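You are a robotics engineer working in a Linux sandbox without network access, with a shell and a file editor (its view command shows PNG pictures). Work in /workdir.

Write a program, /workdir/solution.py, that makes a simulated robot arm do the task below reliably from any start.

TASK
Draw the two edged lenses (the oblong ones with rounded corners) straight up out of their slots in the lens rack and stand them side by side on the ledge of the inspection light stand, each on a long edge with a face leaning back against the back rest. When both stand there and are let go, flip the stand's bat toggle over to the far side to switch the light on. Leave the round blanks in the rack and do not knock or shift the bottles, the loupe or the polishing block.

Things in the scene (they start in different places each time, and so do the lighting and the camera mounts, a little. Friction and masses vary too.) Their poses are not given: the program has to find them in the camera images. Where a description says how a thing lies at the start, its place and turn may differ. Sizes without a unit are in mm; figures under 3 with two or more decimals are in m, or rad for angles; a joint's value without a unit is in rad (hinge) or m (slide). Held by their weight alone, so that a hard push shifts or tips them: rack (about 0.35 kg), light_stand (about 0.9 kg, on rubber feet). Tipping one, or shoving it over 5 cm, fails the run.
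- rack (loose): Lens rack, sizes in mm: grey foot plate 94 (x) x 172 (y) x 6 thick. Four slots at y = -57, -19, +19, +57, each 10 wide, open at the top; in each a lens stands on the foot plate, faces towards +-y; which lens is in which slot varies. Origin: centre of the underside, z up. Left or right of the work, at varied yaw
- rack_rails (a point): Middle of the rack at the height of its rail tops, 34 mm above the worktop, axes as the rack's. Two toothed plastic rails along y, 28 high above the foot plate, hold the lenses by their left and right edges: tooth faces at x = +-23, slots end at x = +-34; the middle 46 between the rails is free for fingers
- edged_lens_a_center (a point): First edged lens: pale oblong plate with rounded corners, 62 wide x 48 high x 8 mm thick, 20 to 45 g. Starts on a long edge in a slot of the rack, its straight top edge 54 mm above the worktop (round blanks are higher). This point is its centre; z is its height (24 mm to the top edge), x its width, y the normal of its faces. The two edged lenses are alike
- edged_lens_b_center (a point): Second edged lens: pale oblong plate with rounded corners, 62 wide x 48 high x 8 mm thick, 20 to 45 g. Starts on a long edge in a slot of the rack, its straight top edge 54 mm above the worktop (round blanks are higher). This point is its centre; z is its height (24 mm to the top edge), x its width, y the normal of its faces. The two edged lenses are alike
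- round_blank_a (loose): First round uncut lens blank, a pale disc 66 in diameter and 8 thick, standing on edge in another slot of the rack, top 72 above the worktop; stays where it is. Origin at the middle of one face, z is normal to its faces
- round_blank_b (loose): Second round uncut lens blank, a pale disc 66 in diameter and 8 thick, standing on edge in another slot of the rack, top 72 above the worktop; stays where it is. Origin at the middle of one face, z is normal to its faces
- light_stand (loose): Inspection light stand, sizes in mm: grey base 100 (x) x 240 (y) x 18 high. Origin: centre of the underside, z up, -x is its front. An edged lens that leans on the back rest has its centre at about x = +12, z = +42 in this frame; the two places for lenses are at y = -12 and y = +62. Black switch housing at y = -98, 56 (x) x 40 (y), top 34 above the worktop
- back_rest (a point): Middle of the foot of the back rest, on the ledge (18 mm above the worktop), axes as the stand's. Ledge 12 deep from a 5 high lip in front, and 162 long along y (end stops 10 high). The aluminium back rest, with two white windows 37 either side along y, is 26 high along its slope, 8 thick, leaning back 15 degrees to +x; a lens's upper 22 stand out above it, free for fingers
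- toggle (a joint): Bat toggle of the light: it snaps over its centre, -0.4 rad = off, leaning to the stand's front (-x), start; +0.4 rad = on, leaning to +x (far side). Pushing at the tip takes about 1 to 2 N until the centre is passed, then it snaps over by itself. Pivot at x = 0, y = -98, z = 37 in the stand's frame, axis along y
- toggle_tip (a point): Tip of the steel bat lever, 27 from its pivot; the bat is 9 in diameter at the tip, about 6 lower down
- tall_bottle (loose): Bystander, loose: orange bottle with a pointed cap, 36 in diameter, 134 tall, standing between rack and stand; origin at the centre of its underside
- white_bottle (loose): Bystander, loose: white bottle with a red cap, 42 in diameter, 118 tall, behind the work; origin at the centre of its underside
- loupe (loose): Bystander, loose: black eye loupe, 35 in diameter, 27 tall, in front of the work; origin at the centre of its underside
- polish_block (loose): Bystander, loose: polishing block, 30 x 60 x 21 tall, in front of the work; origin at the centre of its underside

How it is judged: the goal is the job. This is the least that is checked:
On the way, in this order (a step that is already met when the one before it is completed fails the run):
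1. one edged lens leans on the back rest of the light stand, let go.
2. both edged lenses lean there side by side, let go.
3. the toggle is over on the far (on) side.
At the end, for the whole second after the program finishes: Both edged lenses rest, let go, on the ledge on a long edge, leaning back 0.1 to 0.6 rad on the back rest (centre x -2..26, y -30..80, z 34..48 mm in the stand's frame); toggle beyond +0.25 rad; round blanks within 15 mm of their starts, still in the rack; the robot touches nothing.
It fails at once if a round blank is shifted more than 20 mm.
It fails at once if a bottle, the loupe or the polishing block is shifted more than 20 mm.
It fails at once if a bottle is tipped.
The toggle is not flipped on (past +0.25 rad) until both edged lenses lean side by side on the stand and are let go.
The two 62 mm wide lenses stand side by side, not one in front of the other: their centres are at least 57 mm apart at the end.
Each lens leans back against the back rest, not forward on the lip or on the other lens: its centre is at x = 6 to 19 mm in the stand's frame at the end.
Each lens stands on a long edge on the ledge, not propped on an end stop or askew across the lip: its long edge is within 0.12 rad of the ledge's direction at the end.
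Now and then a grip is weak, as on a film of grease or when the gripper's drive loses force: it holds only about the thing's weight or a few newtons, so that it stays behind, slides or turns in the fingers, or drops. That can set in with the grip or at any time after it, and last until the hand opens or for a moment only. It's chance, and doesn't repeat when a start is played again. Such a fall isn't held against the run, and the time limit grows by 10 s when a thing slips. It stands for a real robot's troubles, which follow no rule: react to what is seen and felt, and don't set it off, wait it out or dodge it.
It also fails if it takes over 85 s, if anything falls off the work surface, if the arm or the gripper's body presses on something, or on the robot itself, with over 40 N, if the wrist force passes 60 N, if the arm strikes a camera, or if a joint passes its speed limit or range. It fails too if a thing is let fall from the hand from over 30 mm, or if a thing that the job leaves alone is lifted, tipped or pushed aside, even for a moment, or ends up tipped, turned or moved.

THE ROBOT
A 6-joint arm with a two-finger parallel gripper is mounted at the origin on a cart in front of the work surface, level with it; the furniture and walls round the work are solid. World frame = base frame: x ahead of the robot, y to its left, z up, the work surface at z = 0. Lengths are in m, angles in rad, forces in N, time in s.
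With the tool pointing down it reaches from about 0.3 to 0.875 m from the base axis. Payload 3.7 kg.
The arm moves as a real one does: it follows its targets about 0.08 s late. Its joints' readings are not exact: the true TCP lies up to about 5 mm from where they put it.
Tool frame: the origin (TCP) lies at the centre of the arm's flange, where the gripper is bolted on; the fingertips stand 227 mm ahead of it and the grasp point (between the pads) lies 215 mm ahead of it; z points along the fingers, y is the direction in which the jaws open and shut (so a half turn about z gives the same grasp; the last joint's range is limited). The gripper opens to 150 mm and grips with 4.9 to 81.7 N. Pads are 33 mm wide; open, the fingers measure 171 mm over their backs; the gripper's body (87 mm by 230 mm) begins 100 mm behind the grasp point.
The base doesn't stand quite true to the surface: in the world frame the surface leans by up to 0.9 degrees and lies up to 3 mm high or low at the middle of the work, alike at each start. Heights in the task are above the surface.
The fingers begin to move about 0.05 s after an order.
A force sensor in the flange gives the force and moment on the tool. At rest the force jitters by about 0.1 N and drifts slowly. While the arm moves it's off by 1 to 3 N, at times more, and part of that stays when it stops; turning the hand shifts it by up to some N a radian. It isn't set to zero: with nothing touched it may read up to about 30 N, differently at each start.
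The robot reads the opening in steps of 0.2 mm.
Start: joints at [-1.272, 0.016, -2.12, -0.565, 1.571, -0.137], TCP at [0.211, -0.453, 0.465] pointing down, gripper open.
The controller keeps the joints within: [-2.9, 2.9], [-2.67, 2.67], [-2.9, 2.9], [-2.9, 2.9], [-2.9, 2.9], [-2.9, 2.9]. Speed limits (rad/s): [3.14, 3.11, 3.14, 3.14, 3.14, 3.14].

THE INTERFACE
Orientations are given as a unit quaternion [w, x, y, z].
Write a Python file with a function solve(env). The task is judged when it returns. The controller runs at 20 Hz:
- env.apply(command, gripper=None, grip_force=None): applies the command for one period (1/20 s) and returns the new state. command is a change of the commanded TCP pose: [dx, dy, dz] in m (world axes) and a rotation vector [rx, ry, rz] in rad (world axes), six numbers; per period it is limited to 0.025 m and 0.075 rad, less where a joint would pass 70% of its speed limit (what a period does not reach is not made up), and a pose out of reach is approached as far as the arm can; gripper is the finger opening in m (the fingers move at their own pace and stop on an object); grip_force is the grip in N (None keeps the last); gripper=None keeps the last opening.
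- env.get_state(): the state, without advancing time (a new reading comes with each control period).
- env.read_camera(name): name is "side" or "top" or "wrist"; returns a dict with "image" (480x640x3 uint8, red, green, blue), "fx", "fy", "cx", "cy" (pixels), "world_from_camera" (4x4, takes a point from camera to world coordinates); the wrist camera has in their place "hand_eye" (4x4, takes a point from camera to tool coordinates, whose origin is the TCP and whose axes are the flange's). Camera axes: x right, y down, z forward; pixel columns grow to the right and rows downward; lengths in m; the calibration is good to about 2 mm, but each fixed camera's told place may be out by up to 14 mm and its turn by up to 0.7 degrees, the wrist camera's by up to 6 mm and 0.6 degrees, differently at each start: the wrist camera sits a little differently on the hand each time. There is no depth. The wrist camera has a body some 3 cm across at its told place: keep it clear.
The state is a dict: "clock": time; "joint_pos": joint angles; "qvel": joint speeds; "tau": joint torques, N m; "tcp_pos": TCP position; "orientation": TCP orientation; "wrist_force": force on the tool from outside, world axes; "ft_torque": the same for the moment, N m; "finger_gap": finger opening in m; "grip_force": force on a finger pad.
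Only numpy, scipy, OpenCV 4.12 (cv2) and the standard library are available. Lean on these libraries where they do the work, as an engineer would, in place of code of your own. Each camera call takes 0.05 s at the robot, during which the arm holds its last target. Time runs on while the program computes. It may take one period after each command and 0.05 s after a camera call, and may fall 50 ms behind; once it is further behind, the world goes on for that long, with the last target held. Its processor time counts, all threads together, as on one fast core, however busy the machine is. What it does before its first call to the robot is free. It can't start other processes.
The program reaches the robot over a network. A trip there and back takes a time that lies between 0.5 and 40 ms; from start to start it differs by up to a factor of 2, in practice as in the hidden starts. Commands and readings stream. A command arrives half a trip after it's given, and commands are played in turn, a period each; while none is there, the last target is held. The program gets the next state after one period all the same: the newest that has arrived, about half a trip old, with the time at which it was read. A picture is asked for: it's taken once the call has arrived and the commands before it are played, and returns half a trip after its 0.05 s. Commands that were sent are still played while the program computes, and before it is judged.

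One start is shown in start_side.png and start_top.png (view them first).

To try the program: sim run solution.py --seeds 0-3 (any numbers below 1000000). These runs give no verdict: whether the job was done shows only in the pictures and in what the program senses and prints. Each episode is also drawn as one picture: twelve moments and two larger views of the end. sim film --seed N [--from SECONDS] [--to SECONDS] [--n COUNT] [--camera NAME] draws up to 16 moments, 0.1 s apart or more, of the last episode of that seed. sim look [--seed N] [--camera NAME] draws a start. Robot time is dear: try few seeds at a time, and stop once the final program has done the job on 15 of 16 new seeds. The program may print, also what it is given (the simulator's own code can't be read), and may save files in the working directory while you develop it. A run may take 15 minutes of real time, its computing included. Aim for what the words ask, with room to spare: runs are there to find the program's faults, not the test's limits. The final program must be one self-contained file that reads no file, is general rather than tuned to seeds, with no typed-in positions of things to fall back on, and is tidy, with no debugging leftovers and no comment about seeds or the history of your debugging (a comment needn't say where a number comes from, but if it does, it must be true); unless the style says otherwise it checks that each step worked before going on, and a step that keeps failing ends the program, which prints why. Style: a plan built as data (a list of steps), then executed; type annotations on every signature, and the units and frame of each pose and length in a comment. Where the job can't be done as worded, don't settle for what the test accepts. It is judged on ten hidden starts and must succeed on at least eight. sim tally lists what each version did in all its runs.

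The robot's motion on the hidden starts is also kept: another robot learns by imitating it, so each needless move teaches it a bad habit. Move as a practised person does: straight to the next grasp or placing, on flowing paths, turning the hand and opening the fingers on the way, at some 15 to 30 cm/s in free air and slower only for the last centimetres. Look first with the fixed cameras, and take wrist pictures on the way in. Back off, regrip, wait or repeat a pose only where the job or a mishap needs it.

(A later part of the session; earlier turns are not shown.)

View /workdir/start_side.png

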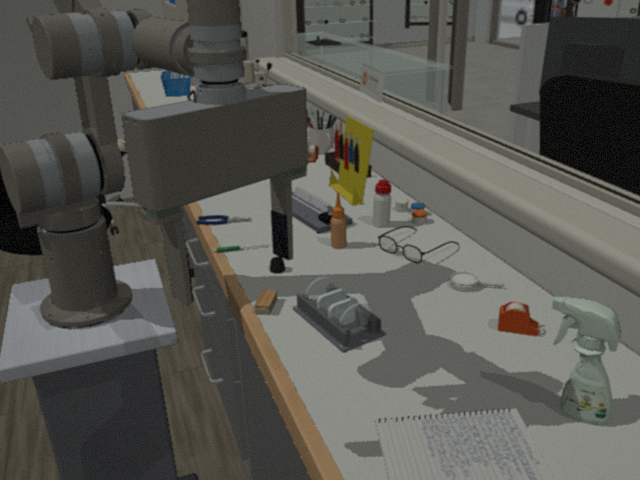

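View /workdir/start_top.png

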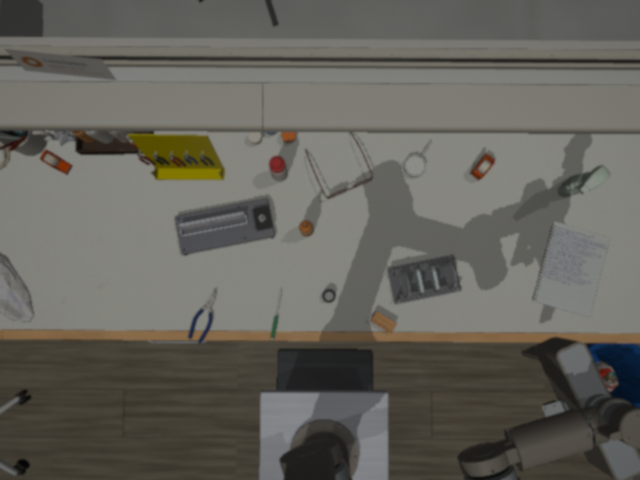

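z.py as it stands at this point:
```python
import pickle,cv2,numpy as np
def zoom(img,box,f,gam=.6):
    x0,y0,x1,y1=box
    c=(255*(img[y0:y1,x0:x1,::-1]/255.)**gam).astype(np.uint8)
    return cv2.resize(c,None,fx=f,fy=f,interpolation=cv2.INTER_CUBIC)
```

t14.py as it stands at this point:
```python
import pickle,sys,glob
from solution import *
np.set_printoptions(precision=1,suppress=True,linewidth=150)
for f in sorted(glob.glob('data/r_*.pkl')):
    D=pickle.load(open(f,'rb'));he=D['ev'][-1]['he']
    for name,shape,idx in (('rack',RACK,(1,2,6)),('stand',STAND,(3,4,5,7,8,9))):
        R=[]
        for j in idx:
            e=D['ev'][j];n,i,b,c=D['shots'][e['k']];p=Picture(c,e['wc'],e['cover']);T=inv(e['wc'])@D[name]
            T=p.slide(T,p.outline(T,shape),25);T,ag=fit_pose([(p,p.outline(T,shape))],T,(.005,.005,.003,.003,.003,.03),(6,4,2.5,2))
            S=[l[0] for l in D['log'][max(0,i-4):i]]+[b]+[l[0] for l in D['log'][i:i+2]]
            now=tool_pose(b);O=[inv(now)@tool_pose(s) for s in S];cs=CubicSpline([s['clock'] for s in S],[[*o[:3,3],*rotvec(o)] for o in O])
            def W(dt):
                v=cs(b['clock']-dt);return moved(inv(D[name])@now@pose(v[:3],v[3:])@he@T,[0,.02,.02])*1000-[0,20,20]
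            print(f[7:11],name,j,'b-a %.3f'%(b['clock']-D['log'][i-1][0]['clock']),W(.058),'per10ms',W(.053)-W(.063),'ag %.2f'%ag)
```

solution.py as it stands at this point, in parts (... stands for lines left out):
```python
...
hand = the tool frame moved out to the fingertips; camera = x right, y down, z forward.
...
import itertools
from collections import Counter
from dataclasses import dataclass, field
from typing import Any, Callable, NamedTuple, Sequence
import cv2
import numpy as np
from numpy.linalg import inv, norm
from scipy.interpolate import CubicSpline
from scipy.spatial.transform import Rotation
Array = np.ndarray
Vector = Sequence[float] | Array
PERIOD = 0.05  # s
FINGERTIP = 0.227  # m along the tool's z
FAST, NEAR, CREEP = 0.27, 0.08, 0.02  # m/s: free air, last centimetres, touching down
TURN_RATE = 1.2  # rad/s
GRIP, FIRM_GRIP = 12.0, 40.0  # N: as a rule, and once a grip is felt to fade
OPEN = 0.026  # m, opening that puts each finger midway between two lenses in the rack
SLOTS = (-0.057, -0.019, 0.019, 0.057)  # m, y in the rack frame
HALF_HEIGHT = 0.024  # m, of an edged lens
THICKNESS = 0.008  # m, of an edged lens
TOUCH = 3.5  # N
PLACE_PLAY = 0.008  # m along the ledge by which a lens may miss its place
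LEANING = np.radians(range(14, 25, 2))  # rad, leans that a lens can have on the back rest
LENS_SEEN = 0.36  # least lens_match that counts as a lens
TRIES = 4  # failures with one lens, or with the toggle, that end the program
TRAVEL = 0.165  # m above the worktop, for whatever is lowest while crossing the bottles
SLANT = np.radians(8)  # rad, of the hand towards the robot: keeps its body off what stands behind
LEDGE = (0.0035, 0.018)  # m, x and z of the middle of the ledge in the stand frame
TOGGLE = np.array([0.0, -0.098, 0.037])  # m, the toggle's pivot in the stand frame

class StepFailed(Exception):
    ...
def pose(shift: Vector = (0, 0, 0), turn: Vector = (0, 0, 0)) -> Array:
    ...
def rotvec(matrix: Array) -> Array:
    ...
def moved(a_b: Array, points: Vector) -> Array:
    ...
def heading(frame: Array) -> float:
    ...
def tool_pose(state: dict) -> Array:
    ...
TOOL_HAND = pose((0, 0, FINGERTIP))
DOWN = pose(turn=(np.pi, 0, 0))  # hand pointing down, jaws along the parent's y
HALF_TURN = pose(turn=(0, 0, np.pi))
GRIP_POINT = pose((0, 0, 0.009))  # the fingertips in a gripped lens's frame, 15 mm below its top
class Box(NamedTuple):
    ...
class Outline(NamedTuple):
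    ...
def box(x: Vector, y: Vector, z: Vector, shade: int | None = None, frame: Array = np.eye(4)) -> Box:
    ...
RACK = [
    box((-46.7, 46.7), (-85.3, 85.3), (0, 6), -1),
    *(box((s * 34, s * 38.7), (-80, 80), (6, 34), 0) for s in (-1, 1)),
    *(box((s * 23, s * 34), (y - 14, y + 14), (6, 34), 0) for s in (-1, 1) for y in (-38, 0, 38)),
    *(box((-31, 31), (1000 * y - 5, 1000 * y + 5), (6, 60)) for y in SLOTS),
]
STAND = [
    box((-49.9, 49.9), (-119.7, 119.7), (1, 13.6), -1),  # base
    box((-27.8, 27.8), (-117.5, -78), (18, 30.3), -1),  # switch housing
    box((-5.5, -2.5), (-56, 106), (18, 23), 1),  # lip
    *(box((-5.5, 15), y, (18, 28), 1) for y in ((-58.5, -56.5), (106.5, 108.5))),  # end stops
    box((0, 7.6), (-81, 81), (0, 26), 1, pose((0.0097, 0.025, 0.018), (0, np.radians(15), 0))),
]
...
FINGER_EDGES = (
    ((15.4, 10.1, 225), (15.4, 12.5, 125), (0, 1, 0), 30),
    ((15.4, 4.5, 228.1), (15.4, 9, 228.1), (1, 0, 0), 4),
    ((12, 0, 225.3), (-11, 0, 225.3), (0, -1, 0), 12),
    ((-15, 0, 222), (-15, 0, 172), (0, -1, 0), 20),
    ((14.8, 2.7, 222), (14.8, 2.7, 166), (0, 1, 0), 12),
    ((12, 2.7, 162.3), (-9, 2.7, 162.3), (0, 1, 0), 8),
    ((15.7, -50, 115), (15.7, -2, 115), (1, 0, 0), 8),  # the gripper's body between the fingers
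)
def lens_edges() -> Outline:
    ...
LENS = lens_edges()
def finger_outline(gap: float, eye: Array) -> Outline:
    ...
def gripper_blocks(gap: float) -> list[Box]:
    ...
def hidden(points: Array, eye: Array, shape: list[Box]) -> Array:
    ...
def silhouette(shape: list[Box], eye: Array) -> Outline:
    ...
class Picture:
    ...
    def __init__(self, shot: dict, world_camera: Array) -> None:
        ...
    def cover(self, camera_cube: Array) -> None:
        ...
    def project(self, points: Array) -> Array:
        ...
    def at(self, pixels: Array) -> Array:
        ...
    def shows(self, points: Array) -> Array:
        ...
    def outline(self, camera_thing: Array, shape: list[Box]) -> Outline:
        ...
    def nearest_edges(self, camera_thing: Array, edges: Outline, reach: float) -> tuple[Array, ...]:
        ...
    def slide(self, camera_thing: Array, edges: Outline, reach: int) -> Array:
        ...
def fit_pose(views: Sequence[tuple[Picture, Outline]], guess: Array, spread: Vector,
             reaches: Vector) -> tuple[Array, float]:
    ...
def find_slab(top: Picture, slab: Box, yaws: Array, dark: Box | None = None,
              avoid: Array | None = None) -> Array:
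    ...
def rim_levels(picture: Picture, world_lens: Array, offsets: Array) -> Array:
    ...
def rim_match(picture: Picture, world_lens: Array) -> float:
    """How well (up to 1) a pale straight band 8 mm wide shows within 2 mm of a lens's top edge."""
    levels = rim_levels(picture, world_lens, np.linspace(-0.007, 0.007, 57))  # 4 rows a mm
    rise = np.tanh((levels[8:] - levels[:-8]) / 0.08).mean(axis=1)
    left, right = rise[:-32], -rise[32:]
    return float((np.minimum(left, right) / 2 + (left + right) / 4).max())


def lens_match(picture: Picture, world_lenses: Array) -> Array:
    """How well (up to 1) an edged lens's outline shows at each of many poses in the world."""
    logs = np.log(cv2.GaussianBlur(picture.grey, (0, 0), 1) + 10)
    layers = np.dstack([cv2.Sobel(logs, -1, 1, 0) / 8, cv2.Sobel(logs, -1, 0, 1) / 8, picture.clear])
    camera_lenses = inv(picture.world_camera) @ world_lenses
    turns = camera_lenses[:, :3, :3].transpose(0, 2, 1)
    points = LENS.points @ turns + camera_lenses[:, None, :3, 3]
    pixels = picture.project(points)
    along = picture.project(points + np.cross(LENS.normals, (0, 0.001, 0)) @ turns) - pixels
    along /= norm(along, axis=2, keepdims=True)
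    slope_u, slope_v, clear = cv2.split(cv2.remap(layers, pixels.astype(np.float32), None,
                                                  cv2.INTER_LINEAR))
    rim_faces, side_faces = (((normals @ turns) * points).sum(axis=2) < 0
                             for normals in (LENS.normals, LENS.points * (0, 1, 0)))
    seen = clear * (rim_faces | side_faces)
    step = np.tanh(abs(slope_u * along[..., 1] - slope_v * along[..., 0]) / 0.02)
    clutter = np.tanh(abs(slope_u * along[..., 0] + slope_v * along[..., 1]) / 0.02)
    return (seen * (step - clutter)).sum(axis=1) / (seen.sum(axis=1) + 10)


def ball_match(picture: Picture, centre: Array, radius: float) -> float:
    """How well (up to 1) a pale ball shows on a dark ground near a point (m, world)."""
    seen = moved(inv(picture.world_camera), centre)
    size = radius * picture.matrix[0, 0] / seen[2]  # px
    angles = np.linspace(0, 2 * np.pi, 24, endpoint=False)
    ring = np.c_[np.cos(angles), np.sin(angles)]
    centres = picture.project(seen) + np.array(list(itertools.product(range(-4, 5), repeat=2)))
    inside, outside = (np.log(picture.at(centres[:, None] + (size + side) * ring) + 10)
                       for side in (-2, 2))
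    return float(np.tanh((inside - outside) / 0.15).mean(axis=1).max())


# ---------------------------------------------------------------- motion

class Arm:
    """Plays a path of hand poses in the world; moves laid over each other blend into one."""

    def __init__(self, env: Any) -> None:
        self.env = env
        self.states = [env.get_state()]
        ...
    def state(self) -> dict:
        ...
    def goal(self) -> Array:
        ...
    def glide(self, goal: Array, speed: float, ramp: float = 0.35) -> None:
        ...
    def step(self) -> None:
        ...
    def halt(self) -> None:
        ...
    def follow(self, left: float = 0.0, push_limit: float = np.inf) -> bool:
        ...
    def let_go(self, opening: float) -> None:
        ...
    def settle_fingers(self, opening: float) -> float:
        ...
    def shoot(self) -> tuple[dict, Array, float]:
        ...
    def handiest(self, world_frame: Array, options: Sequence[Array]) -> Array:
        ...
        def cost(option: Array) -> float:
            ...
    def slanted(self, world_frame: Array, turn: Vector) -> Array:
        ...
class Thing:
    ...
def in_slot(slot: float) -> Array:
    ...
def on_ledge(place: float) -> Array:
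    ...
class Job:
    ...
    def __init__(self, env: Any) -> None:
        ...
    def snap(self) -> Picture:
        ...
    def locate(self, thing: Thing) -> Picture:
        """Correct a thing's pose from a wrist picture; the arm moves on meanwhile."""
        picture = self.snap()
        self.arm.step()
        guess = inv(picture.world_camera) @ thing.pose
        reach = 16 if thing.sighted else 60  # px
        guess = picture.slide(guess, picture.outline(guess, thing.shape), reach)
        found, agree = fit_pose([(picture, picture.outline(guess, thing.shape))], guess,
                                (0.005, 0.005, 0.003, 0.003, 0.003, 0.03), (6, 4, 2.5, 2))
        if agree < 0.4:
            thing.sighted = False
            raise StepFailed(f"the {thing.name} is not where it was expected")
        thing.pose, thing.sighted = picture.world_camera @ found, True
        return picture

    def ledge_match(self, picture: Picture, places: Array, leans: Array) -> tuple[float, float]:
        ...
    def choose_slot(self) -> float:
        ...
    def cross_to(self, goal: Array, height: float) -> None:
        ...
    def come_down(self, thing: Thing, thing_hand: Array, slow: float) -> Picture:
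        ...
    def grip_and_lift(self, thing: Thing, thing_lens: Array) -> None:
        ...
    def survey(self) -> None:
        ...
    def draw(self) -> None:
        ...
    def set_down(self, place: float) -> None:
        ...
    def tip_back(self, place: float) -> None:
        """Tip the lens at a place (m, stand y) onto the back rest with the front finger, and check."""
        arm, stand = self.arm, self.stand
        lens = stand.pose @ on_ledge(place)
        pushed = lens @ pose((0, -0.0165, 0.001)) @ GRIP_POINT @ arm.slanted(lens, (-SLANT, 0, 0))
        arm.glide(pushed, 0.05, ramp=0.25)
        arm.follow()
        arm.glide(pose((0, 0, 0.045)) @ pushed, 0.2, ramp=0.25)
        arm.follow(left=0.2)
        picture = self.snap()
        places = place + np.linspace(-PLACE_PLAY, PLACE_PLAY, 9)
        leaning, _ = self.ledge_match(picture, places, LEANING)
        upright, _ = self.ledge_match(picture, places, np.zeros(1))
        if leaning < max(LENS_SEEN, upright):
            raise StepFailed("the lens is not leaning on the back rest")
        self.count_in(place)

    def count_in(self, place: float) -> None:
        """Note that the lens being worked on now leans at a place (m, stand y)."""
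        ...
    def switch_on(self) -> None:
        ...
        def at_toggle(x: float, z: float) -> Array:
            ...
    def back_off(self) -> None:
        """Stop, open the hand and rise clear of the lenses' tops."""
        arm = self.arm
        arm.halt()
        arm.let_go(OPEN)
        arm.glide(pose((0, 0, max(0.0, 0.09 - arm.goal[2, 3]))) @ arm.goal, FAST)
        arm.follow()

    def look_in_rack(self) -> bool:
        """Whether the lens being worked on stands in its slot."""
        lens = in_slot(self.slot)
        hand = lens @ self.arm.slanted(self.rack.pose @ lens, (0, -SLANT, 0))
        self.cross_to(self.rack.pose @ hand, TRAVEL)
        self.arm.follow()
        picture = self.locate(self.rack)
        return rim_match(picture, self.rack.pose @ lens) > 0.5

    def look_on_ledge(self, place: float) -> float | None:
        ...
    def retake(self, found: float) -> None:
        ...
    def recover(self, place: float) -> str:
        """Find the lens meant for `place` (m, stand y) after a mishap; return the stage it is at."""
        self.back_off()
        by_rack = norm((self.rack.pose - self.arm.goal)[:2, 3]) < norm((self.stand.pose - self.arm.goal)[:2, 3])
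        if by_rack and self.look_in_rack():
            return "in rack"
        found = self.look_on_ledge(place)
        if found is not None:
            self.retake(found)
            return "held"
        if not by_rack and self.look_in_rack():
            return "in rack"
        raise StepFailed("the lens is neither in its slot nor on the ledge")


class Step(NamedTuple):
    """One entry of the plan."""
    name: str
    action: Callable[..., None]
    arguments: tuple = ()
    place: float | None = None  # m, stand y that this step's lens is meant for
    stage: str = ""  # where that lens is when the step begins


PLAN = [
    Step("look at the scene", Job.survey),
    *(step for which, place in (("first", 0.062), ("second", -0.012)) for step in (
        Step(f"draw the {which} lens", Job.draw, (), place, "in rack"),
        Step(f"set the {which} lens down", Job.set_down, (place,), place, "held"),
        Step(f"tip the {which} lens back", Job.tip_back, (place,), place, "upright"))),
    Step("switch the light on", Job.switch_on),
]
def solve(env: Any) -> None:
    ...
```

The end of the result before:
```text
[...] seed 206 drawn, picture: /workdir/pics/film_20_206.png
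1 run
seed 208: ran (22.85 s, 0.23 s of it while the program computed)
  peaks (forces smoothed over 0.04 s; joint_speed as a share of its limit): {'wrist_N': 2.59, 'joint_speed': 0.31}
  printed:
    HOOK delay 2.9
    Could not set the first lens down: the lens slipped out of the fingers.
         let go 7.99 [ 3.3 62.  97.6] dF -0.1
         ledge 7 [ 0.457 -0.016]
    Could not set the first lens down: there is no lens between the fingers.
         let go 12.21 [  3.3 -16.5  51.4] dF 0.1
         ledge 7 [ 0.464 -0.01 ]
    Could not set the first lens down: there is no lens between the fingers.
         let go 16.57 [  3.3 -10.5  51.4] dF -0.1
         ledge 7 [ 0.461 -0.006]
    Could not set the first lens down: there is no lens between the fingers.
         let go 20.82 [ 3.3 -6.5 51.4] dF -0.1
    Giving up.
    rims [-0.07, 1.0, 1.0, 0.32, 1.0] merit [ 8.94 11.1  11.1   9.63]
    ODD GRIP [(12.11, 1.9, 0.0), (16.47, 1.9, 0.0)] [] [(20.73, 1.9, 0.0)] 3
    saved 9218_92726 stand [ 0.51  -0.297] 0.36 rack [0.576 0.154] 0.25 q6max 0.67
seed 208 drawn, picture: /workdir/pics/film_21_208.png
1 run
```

```bash
cd /workdir; python3 - <<'E'
import pickle,cv2,numpy as np
from z import zoom
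D=pickle.load(open(f'data/r_9218_92726.pkl','rb'))
def tint(im):
    f=np.log(cv2.GaussianBlur(im.astype('f'),(0,0),1.5)+5);t=f[...,1]-(f[...,0]+f[...,2])/2
    return np.dstack([np.clip(128+t*2000,0,255).astype(np.uint8)]*3)
ims=[D['shots'][D['ev'][j]['k']][3]['image'] for j in (5,6,7)]
for r in ('9122_87193','6642_48023','9181_52251','4046_95902'):
    D=pickle.load(open(f'data/r_{r}.pkl','rb'));ims.append(D['shots'][D['ev'][5]['k']][3]['image'])
cv2.imwrite('m.png',np.vstack([np.hstack([zoom(f(i),(250,20,390,400),2,g) for i in ims]) for f,g in ((lambda i:i,.6),(tint,1))]))
E
```

View /workdir/m.png

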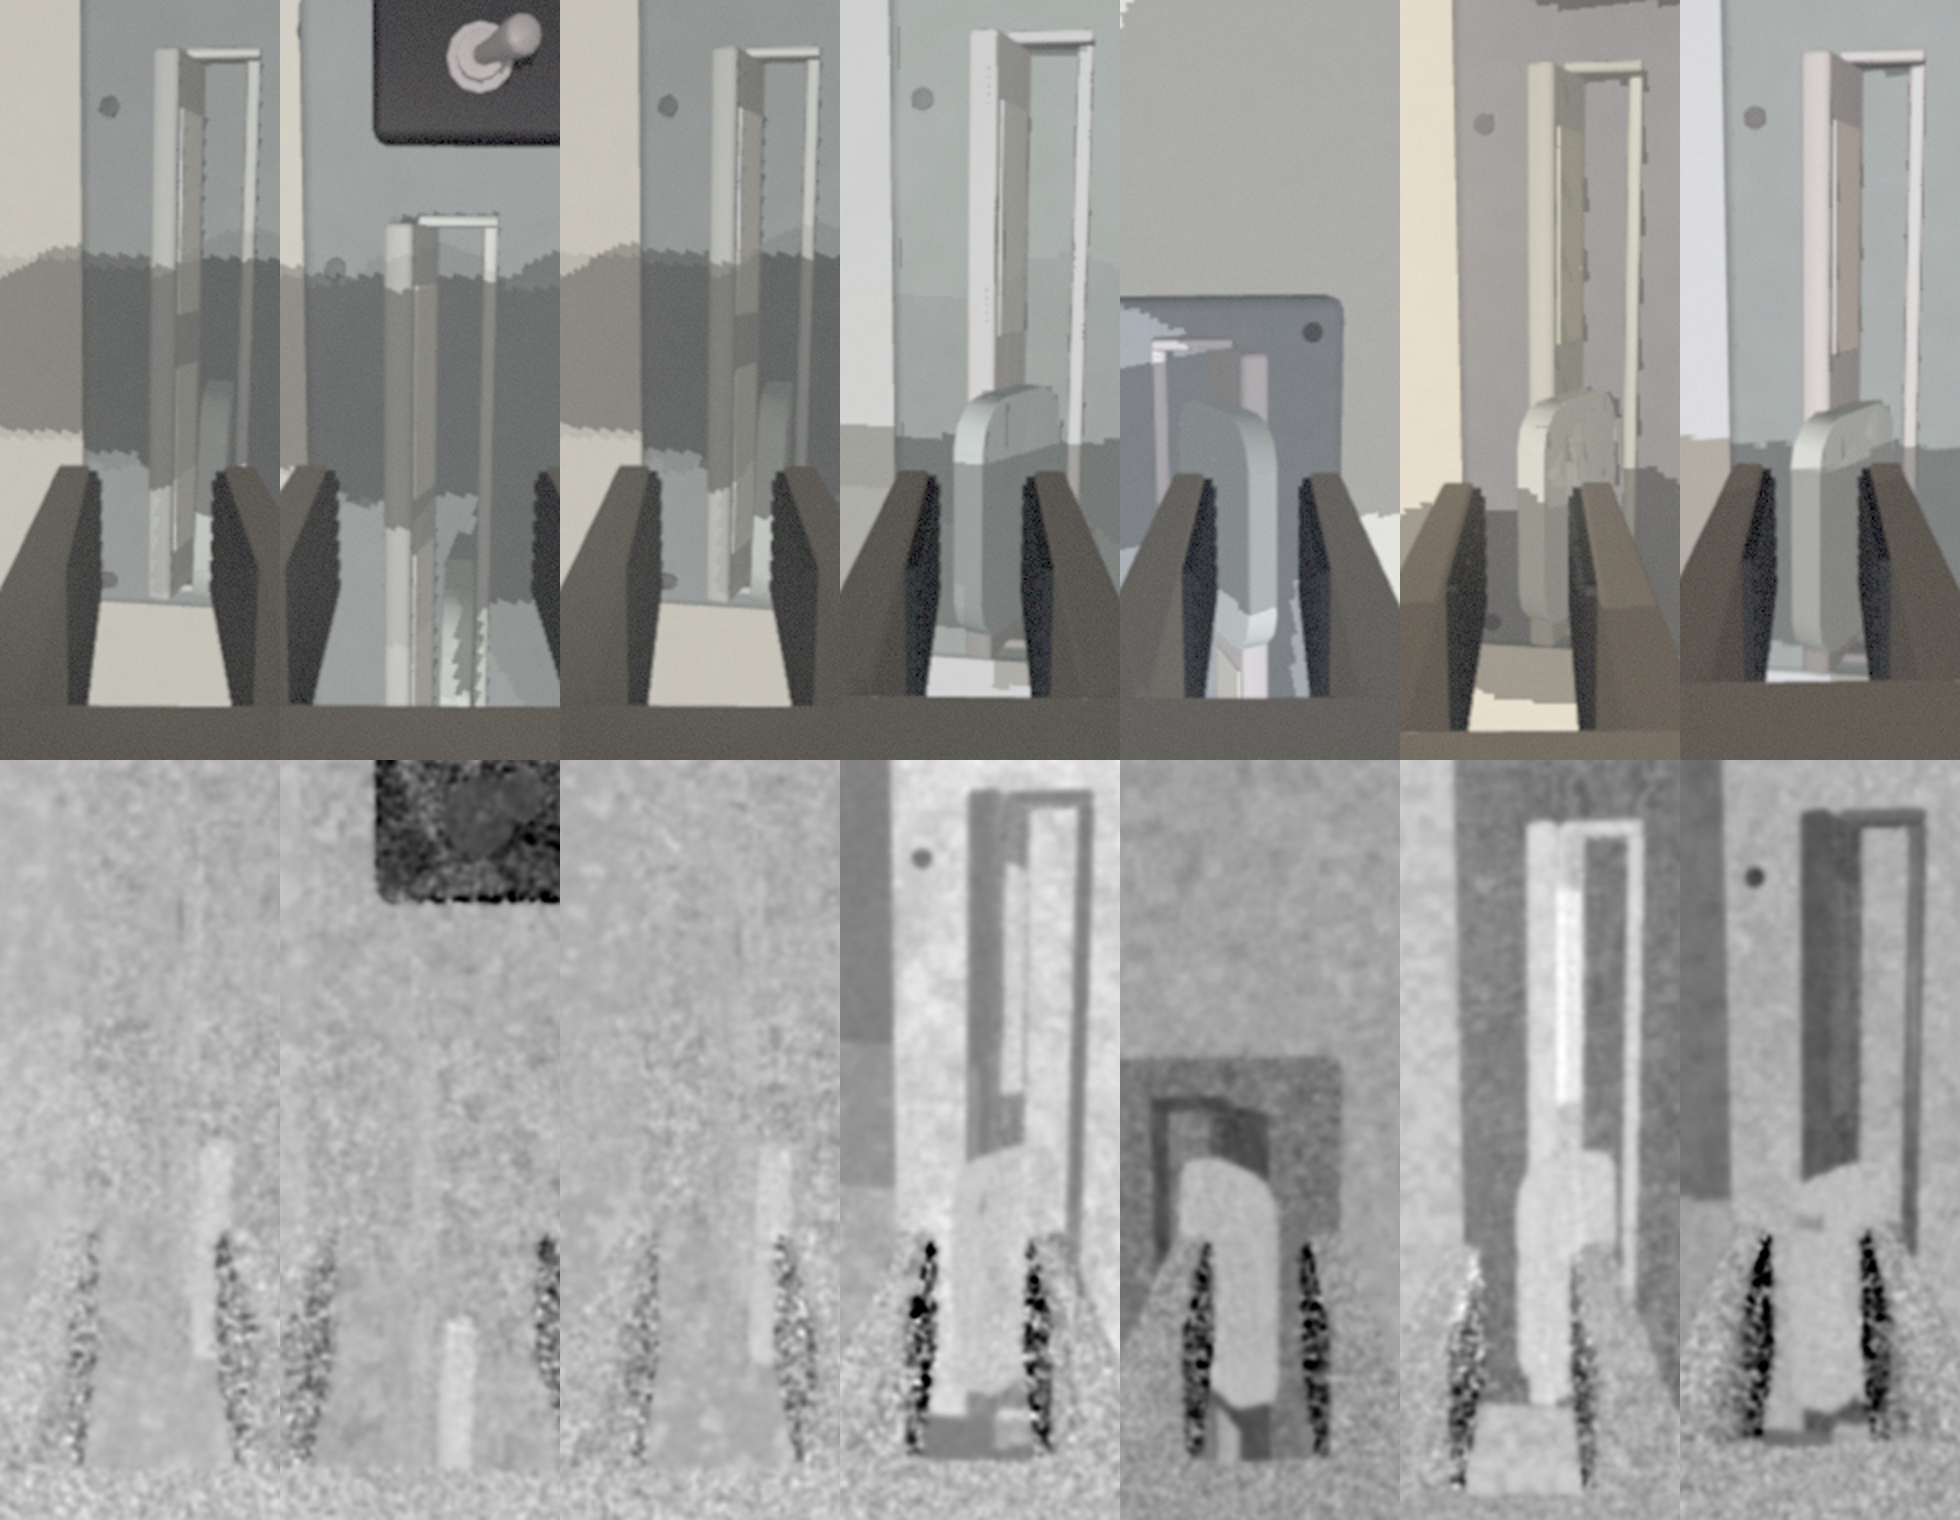

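```bash
cd /workdir; python3 - <<'E'
s=open('solution.py').read()
def rep(a,b):
    global s
    assert s.count(a)==1,a
    s=s.replace(a,b)
rep('''    return (seen * (step - clutter)).sum(axis=1) / (seen.sum(axis=1) + 10)
''','''    ends = abs(LENS.normals[:, 2]) < 0.85
    shares = [(seen * (step - clutter))[:, part].sum(axis=1) / (seen[:, part].sum(axis=1) + 5)
              for part in (ends, ~ends)]
    return np.minimum(*shares)
''')
open('solution.py','w').write(s)
E
cat > t15.py <<'E'
import pickle,glob
from solution import *
class E:
    def get_state(s): return dict(tcp_pos=[0,0,0],orientation=[1,0,0,0],finger_gap=0)
j=Job(E())
for f in sorted(glob.glob('data/r_*.pkl')):
    D=pickle.load(open(f,'rb'))
    if len(D['ev'])!=10 or 'clear' not in D['ev'][0]: continue
    o=''
    for k,pl in ((5,.062),(8,-.012),(5,-.012),(4,-.012),(3,-.012)):
        e=D['ev'][k];p=Picture(D['shots'][e['k']][3],e['wc']);p.clear=e['clear'].astype('f');j.stand.pose=D['ev'][k+1]['stand'] if k<5 else e['stand']
        pls=pl+np.linspace(-.008,.008,9)
        o+='  %.2f/%.2f'%(j.ledge_match(p,pls,LEANING)[0],j.ledge_match(p,pls,[0])[0])
    print(f[7:],o)
E
python3 t15.py
```

```text
2922_58508.pkl   0.36/0.34  0.27/0.19  0.03/0.00  0.00/0.00  0.00/0.00
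4046_95902.pkl   0.40/0.24  0.40/0.26  0.09/0.42  0.10/0.32  0.06/0.54
6642_48023.pkl   0.32/0.23  0.35/0.30  0.00/0.00  0.00/0.00  0.00/0.00
6909_58389.pkl   0.30/0.20  0.34/0.21  0.01/0.00  0.00/0.00  0.05/0.00
9122_87193.pkl   0.30/0.22  0.40/0.20  0.08/0.30  0.10/0.27  0.09/0.45
```

```bash
cd /workdir; python3 - <<'E'
s=open('solution.py').read()
i=s.index("def lens_match(");j=s.index("def ball_match(")
s=s[:i]+'''def lens_match(picture: Picture, world_lenses: Array) -> Array:
    """How well (up to 1) an edged lens's outline shows at each of many poses in the world.

    Its ends have to show as well as its long edges, which the ledge alone can mimic.
    """
    camera_lenses = inv(picture.world_camera) @ world_lenses
    turns = camera_lenses[:, :3, :3].transpose(0, 2, 1)
    points = LENS.points @ turns + camera_lenses[:, None, :3, 3]
    pixels = picture.project(points)

    def in_image(directions: Array) -> Array:
        """Unit image directions at the samples, as complex numbers, of directions in the lens."""
        moves = (picture.project(points + 0.001 * directions @ turns) - pixels) @ (1, 1j)
        return moves / abs(moves)

    def sample(layer: Array) -> Array:
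        """An image layer's values at the samples."""
        return cv2.remap(layer, pixels.astype(np.float32), None, cv2.INTER_LINEAR)

    along = in_image(np.cross(LENS.normals, (0, 1, 0)))
    logs = np.log(picture.colour.astype(np.float32) + 10)
    evidence = 0.0
    for mix, blur, scale in (((0.3, 0.6, 0.1), 1.0, 0.02), ((-0.5, 1, -0.5), 1.5, 0.008)):
        layer = cv2.GaussianBlur(cv2.transform(logs, np.array([mix])), (0, 0), blur) / (8 * scale)
        slope = (sample(cv2.Sobel(layer, -1, 1, 0)) + 1j * sample(cv2.Sobel(layer, -1, 0, 1))) / along
        evidence = evidence + abs(slope.imag) - abs(slope.real)
    rim_faces, side_faces = (((normals @ turns) * points).sum(axis=2) < 0
                             for normals in (LENS.normals, LENS.points * (0, 1, 0)))
    seen = sample(picture.clear) * (rim_faces | side_faces)
    ends = abs((along / in_image(np.array([[1.0, 0, 0]]))).imag) > 0.45
    return np.minimum(*((weight * np.tanh(evidence)).sum(axis=1) / (weight.sum(axis=1) + 5)
                        for weight in (seen * ends, seen * ~ends)))


'''+s[j:]
open('solution.py','w').write(s)
E
time python3 t15.py; sed -i 's/, ((-0.5, 1, -0.5), 1.5, 0.008)):/,):/' solution.py; python3 t15.py;  sed -i 's/1.0, 0.02),):/1.0, 0.02), ((-0.5, 1, -0.5), 1.5, 0.008)):/' solution.py
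```

```text
2922_58508.pkl   0.61/0.15  0.49/0.16  0.31/0.00  0.00/0.00  0.00/0.00
4046_95902.pkl   0.62/0.17  0.60/0.14  0.20/0.11  0.09/0.27  0.00/0.13
6642_48023.pkl   0.52/0.16  0.59/0.14  0.24/0.00  0.00/0.00  0.00/0.00
6909_58389.pkl   0.57/0.24  0.44/0.41  0.06/0.00  0.00/0.00  0.09/0.00
9122_87193.pkl   0.47/0.11  0.62/0.19  0.19/0.06  0.06/0.38  -0.02/0.14
2922_58508.pkl   0.50/0.14  0.36/0.12  0.26/0.00  0.00/0.00  0.00/0.00
4046_95902.pkl   0.53/0.12  0.57/0.13  0.20/0.12  0.08/0.26  0.02/0.12
6642_48023.pkl   0.35/0.16  0.43/0.14  0.21/0.00  0.00/0.00  0.00/0.00
6909_58389.pkl   0.56/0.25  0.41/0.28  0.06/0.00  0.00/0.00  0.06/0.00
9122_87193.pkl   0.44/0.12  0.59/0.19  0.20/0.04  0.06/0.38  -0.02/0.10

real	0m0.777s
user	0m1.212s
sys	0m0.090s
```

```bash
cd /workdir; python3 - <<'E'
s=open('solution.py').read()
def rep(a,b):
    global s
    assert s.count(a)==1,a
    s=s.replace(a,b)
rep('''        picture = self.snap()
        places = place + np.linspace(-PLACE_PLAY, PLACE_PLAY, 9)
        leaning, _ = self.ledge_match(picture, places, LEANING)
        upright, _ = self.ledge_match(picture, places, np.zeros(1))
        if leaning < max(LENS_SEEN, upright):
            raise StepFailed("the lens is not leaning on the back rest")
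        self.count_in(place)

    def count_in(self, place: float) -> None:
        """Note that the lens being worked on now leans at a place (m, stand y)."""
''','''
    def confirm(self, place: float) -> None:
        """See that a lens leans on the back rest at a place (m, stand y), and count it as done."""
        places = place + np.linspace(-PLACE_PLAY, PLACE_PLAY, 9)
        if self.ledge_match(self.snap(), places, LEANING)[0] < LENS_SEEN:
            raise StepFailed("it is not seen leaning on the back rest")
''')
rep("with the front finger, and check.","with the front finger.")
rep("LENS_SEEN = 0.36","LENS_SEEN = 0.33")
i=s.index("    def look_in_rack(");j=s.index("class Step(")
s=s[:i]+'''    def look_in_rack(self, place: float) -> str | None:
        """The stage of the lens meant for `place` (m, stand y), if it stands in its slot."""
        lens = self.rack.pose @ in_slot(self.slot)
        self.cross_to(lens @ self.arm.slanted(lens, (0, -SLANT, 0)), TRAVEL)
        self.arm.follow()
        picture = self.locate(self.rack)
        return "in rack" if rim_match(picture, self.rack.pose @ in_slot(self.slot)) > 0.5 else None

    def look_on_ledge(self, place: float) -> str | None:
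        """The stage of the lens meant for `place` (m, stand y), if it is on the ledge.

        Unless it leans where it should, it is gripped again, which sets it upright, and lifted.
        """
        arm, stand = self.arm, self.stand
        middle = stand.pose @ on_ledge(0.025)
        view = middle @ pose((0, 0.1, 0)) @ arm.slanted(middle, (-SLANT, 0, 0)) @ pose((-0.04, 0, 0))
        self.cross_to(view, TRAVEL)
        arm.follow()
        picture = self.locate(stand)
        places = np.array([y for y in np.arange(-0.026, 0.077, 0.002)
                           if all(abs(y - other) > 0.055 for other in self.placed)])
        leaning, upright = (self.ledge_match(picture, places, leans)
                            for leans in (LEANING, np.zeros(1)))
        score, found = max(leaning, upright)
        if score < LENS_SEEN:
            return None
        if leaning > upright and abs(found - place) < PLACE_PLAY:
            return "leaning"
        lens = on_ledge(found)
        self.lens_hand = GRIP_POINT @ arm.slanted(stand.pose @ lens, (0, 0, 0))
        arm.opening = 0.046
        self.cross_to(stand.pose @ lens @ self.lens_hand, TRAVEL)
        self.come_down(stand, lens @ self.lens_hand, slow=0.055)
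        self.grip_and_lift(stand, lens)
        return "held"

    def recover(self, place: float) -> str:
        """Find the lens meant for `place` (m, stand y) after a mishap; return the stage it is at."""
        self.back_off()
        looks = [(self.rack, self.look_in_rack), (self.stand, self.look_on_ledge)]
        for _, look in sorted(looks, key=lambda pair: norm((pair[0].pose - self.arm.goal)[:2, 3])):
            if stage := look(place):
                return stage
        raise StepFailed("the lens is neither in its slot nor on the ledge")


'''+s[j:]
rep('''place, "upright"))),''','''place, "upright"),
        Step(f"confirm the {which} lens", Job.confirm, (place,), place, "leaning"))),''')
open('solution.py','w').write(s)
E
cat solution.py wrap.py hook.py > dev.py; echo "2.9 2.7" > data/hookq; for s in 208 209; do sim run dev.py --seeds $s; done; cat solution.py wrap.py > dev.py;  sim run dev.py --seeds 210-217 | grep -v "drawn\|printed:"
```

```text
seed 208: ran (19.69 s, 0.22 s of it while the program computed)
  peaks (forces smoothed over 0.04 s; joint_speed as a share of its limit): {'wrist_N': 2.59, 'joint_speed': 0.3}
  printed:
    HOOK delay 2.9
    Could not set the first lens down: the lens slipped out of the fingers.
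         let go 7.98 [ 3.3 62.  97.6] dF -0.7
         ledge 6 [ 0.2   -0.024]
         ledge 1 [ 0.312 -0.024]
    Could not set the first lens down: the lens is neither in its slot nor on the ledge.
         let go 11.85 [220.5 380.  165.3] dF -0.3
         ledge 6 [ 0.172 -0.024]
         ledge 1 [ 0.28  -0.024]
    Could not set the first lens down: the lens is neither in its slot nor on the ledge.
         let go 14.91 [-95.3  65.4 170.4] dF -0.6
         ledge 6 [ 0.202 -0.024]
         ledge 1 [ 0.265 -0.024]
    Could not set the first lens down: the lens is neither in its slot nor on the ledge.
         let go 17.97 [222.2 380.2 162.3] dF 0.9
    Giving up.
    rims [-0.07, 1.0, 1.0, 0.31, 1.0, 0.0, 0.07, 0.09] merit [ 8.94 11.1  11.1   9.62]
    saved 9218_78829 stand [ 0.51  -0.296] 0.36 rack [0.576 0.154] 0.25 q6max 0.67
seed 208 drawn, picture: /workdir/pics/film_22_208.png
1 run
seed 209: ran (18.22 s, 0.25 s of it while the program computed)
  peaks (forces smoothed over 0.04 s; joint_speed as a share of its limit): {'wrist_N': 2.91, 'joint_speed': 0.42}
  printed:
    HOOK delay 2.7
    Could not set the first lens down: the lens slipped out of the fingers.
         let go 6.59 [  8.3  61.  182.6] dF 1.1
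      8.14 light stand d=[ 1.6  1.9 -1.8] r=[ 3. -4. -4.] agree=0.63
         ledge 6 [ 0.129 -0.024]
         ledge 1 [ 0.313 -0.022]
    Could not set the first lens down: the lens is neither in its slot nor on the ledge.
         let go 10.29 [-183.3 -379.1  167.3] dF -0.6
      13.38 light stand d=[ 0.1 -0.3 -0.1] r=[ 3. -4.  2.] agree=0.64
         ledge 6 [ 0.127 -0.024]
         ledge 1 [ 0.242 -0.022]
    Could not set the first lens down: the lens is neither in its slot nor on the ledge.
         let go 13.38 [-95.5  66.4 166.1] dF -0.6
      14.32 light stand d=[ 0.2  0.2 -0.5] r=[ 2. -3. -0.] agree=0.65
         ledge 6 [ 0.179 -0.024]
         ledge 1 [ 0.246 -0.022]
    Could not set the first lens down: the lens is neither in its slot nor on the ledge.
         let go 16.48 [-183.6 -377.1  170.6] dF 0.6
    Giving up.
    rims [-0.62, 1.0, 1.0, 0.54, 1.0, 0.17, 0.17, 0.17] merit [ 8.05 10.73 10.75  9.1 ]
    saved 7371_41143 stand [0.572 0.203] 0.18 rack [ 0.447 -0.219] -0.46 q6max 1.79
seed 209 drawn, picture: /workdir/pics/film_23_209.png
1 run
seed 210: ran (20.7 s, 0.21 s of it while the program computed)
  peaks (forces smoothed over 0.04 s; joint_speed as a share of its limit): {'wrist_N': 8.96, 'joint_speed': 0.51}
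      1.89 rack d=[12.8 27.7 -0.1] r=[ 1. -0. -2.] agree=0.62
      2.83 rack d=[ 0.6 -1.3 -4.9] r=[ 2. -5.  9.] agree=0.83
         let go 7.75 [ 4.  61.5 50.3] dF 9.5
         ledge 6 [0.572 0.062]
         let go 16.15 [  3.7 -12.6  49.3] dF 0.6
         ledge 6 [ 0.565 -0.014]
         ball_match 0.96
    Both lenses lean on the back rest and the light is on.
    rims [-0.29, 0.0, 0.99, 1.0, 1.0, 1.0] merit [8.38 8.62]
    ODD GRIP [(12.37, 8.0, 8.8), (12.42, 8.0, 8.0)] [(12.52, 8.0, 7.9), (12.62, 8.0, 7.9), (12.72, 8.0, 7.9), (12.82, 8.0, 7.9), (12.92, 8.0, 7.9)] [(16.15, 8.0, 7.9)] 75
    saved 4058_16944 stand [0.545 0.129] -0.03 rack [ 0.51  -0.219] 0.48 q6max 2.13
seed 211: ran (21.49 s, 0.21 s of it while the program computed)
  peaks (forces smoothed over 0.04 s; joint_speed as a share of its limit): {'wrist_N': 8.67, 'joint_speed': 0.54}
         let go 8.79 [ 4.1 62.2 49.8] dF 11.0
         ledge 6 [0.463 0.062]
         let go 16.94 [  3.6 -11.7  49.4] dF -0.3
         ledge 6 [ 0.458 -0.012]
         ball_match 0.99
    Both lenses lean on the back rest and the light is on.
    rims [0.98, 0.71, 0.98, 0.55, 1.0, 1.0] merit [9.76 9.65]
    saved 7970_98393 stand [ 0.49  -0.048] 0.06 rack [0.507 0.294] 0.37 q6max 2.12
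seed 212: ran (21.7 s, 0.23 s of it while the program computed)
  peaks (forces smoothed over 0.04 s; joint_speed as a share of its limit): {'wrist_N': 7.62, 'joint_speed': 0.43}
      2.12 rack d=[ 3.6  7.5 -2.3] r=[-1. -1. 11.] agree=0.65
         let go 8.23 [ 3.6 61.8 49.4] dF 1.2
         ledge 6 [0.542 0.062]
      16.19 light stand d=[-0.2 -3.7  0.8] r=[ 2. -2.  0.] agree=0.90
         let go 17.14 [  3.7 -12.7  50. ] dF 7.6
         ledge 6 [ 0.426 -0.012]
         ball_match 0.99
    Both lenses lean on the back rest and the light is on.
    rims [-0.24, 0.0, 0.99, 0.0, 1.0, 1.0] merit [8.62 8.88]
    ODD GRIP [(6.59, 8.0, 5.6), (6.64, 8.0, 4.5)] [(6.74, 8.0, 4.4), (6.84, 8.0, 4.4), (6.94, 8.0, 4.4), (7.04, 8.0, 4.4), (7.23, 8.0, 4.4)] [(8.23, 8.0, 4.4)] 32
    saved 0941_96617 stand [0.547 0.247] 0.11 rack [ 0.495 -0.139] 0.71 q6max 1.97
seed 213: ran (22.7 s, 0.23 s of it while the program computed)
  peaks (forces smoothed over 0.04 s; joint_speed as a share of its limit): {'wrist_N': 12.18, 'joint_speed': 0.27}
         let go 8.47 [ 4.  62.5 51.3] dF 9.3
         ledge 6 [0.446 0.062]
         let go 18.12 [  4.  -11.4  52.4] dF 7.5
         ledge 6 [ 0.374 -0.014]
         ball_match 0.99
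    Both lenses lean on the back rest and the light is on.
    rims [1.0, 1.0, 0.4, 0.18, 1.0, 1.0] merit [9.28 9.07]
    saved 8925_10907 stand [0.519 0.228] -0.33 rack [ 0.57  -0.247] 0.01 q6max 1.07
seed 214: ran (21.22 s, 0.24 s of it while the program computed)
  peaks (forces smoothed over 0.04 s; joint_speed as a share of its limit): {'wrist_N': 11.36, 'joint_speed': 0.39}
      7.70 light stand d=[ 1.4 -4.4 -0.8] r=[ 0. -0. 11.] agree=0.98
         let go 8.65 [ 4.4 62.3 50.5] dF 11.5
         ledge 6 [0.576 0.062]
         let go 16.73 [  3.6 -11.5  54.2] dF 6.3
         ledge 6 [ 0.601 -0.012]
         ball_match 1.0
    Both lenses lean on the back rest and the light is on.
    rims [-0.2, 1.0, 1.0, 0.79, 0.94, 0.91] merit [8.67 9.98]
    ODD GRIP [(13.85, 8.0, 3.5), (13.9, 8.0, 2.5)] [] [(13.95, 8.0, 2.4)] 3
    saved 2979_9644 stand [ 0.472 -0.22 ] -0.38 rack [0.615 0.144] 0.4 q6max 1.99
seed 215: ran (22.07 s, 0.19 s of it while the program computed)
  peaks (forces smoothed over 0.04 s; joint_speed as a share of its limit): {'wrist_N': 10.28, 'joint_speed': 0.55}
      7.60 light stand d=[ 2.  -4.3 -3.5] r=[-0. -1.  3.] agree=0.81
         let go 8.55 [ 4.4 61.8 50.7] dF 10.9
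         ledge 6 [0.402 0.062]
         let go 17.59 [  3.8 -11.9  49.5] dF 6.5
         ledge 6 [ 0.404 -0.012]
         ball_match 1.0
    Both lenses lean on the back rest and the light is on.
    rims [0.23, 1.0, 1.0, 0.56, 1.0, 1.0] merit [9.13 9.49]
    saved 4229_14514 stand [ 0.552 -0.328] 0.07 rack [0.45  0.128] 0.16 q6max 2.47
seed 216: ran (21.02 s, 0.19 s of it while the program computed)
  peaks (forces smoothed over 0.04 s; joint_speed as a share of its limit): {'wrist_N': 5.78, 'joint_speed': 0.56}
      7.37 light stand d=[ 2.3 -5.1 -1.8] r=[-1. -1. 11.] agree=0.97
         let go 8.37 [ 3.9 62.2 49.6] dF 2.2
         ledge 6 [0.557 0.062]
         let go 16.47 [  4.  -11.6  49.6] dF 7.7
         ledge 6 [ 0.586 -0.012]
         ball_match 1.0
    Both lenses lean on the back rest and the light is on.
    rims [0.29, 1.0, 1.0, 0.9, 0.99, 0.99] merit [8.94 9.56]
    saved 1899_12641 stand [ 0.561 -0.21 ] -0.02 rack [0.527 0.123] 0.27 q6max 2.23
seed 217: ran (23.0 s, 0.23 s of it while the program computed)
  peaks (forces smoothed over 0.04 s; joint_speed as a share of its limit): {'wrist_N': 12.91, 'joint_speed': 0.53}
      3.40 rack d=[-12.5 -13.1  -2.4] r=[-0.  1. 11.] agree=0.55
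      8.30 light stand d=[-0.4  0.2 -4.2] r=[-0. -1.  1.] agree=0.95
         let go 9.25 [ 4.3 61.8 50.7] dF 13.1
         ledge 6 [0.564 0.062]
         let go 18.45 [  3.9 -11.9  51.1] dF 10.1
         ledge 6 [ 0.549 -0.014]
         ball_match 0.94
    Both lenses lean on the back rest and the light is on.
    rims [-0.01, 0.98, 0.64, 0.99, 1.0, 1.0] merit [8.96 9.88]
    saved 3319_87564 stand [ 0.509 -0.201] 0.18 rack [0.505 0.261] 0.27 q6max 2.47
8 run
```

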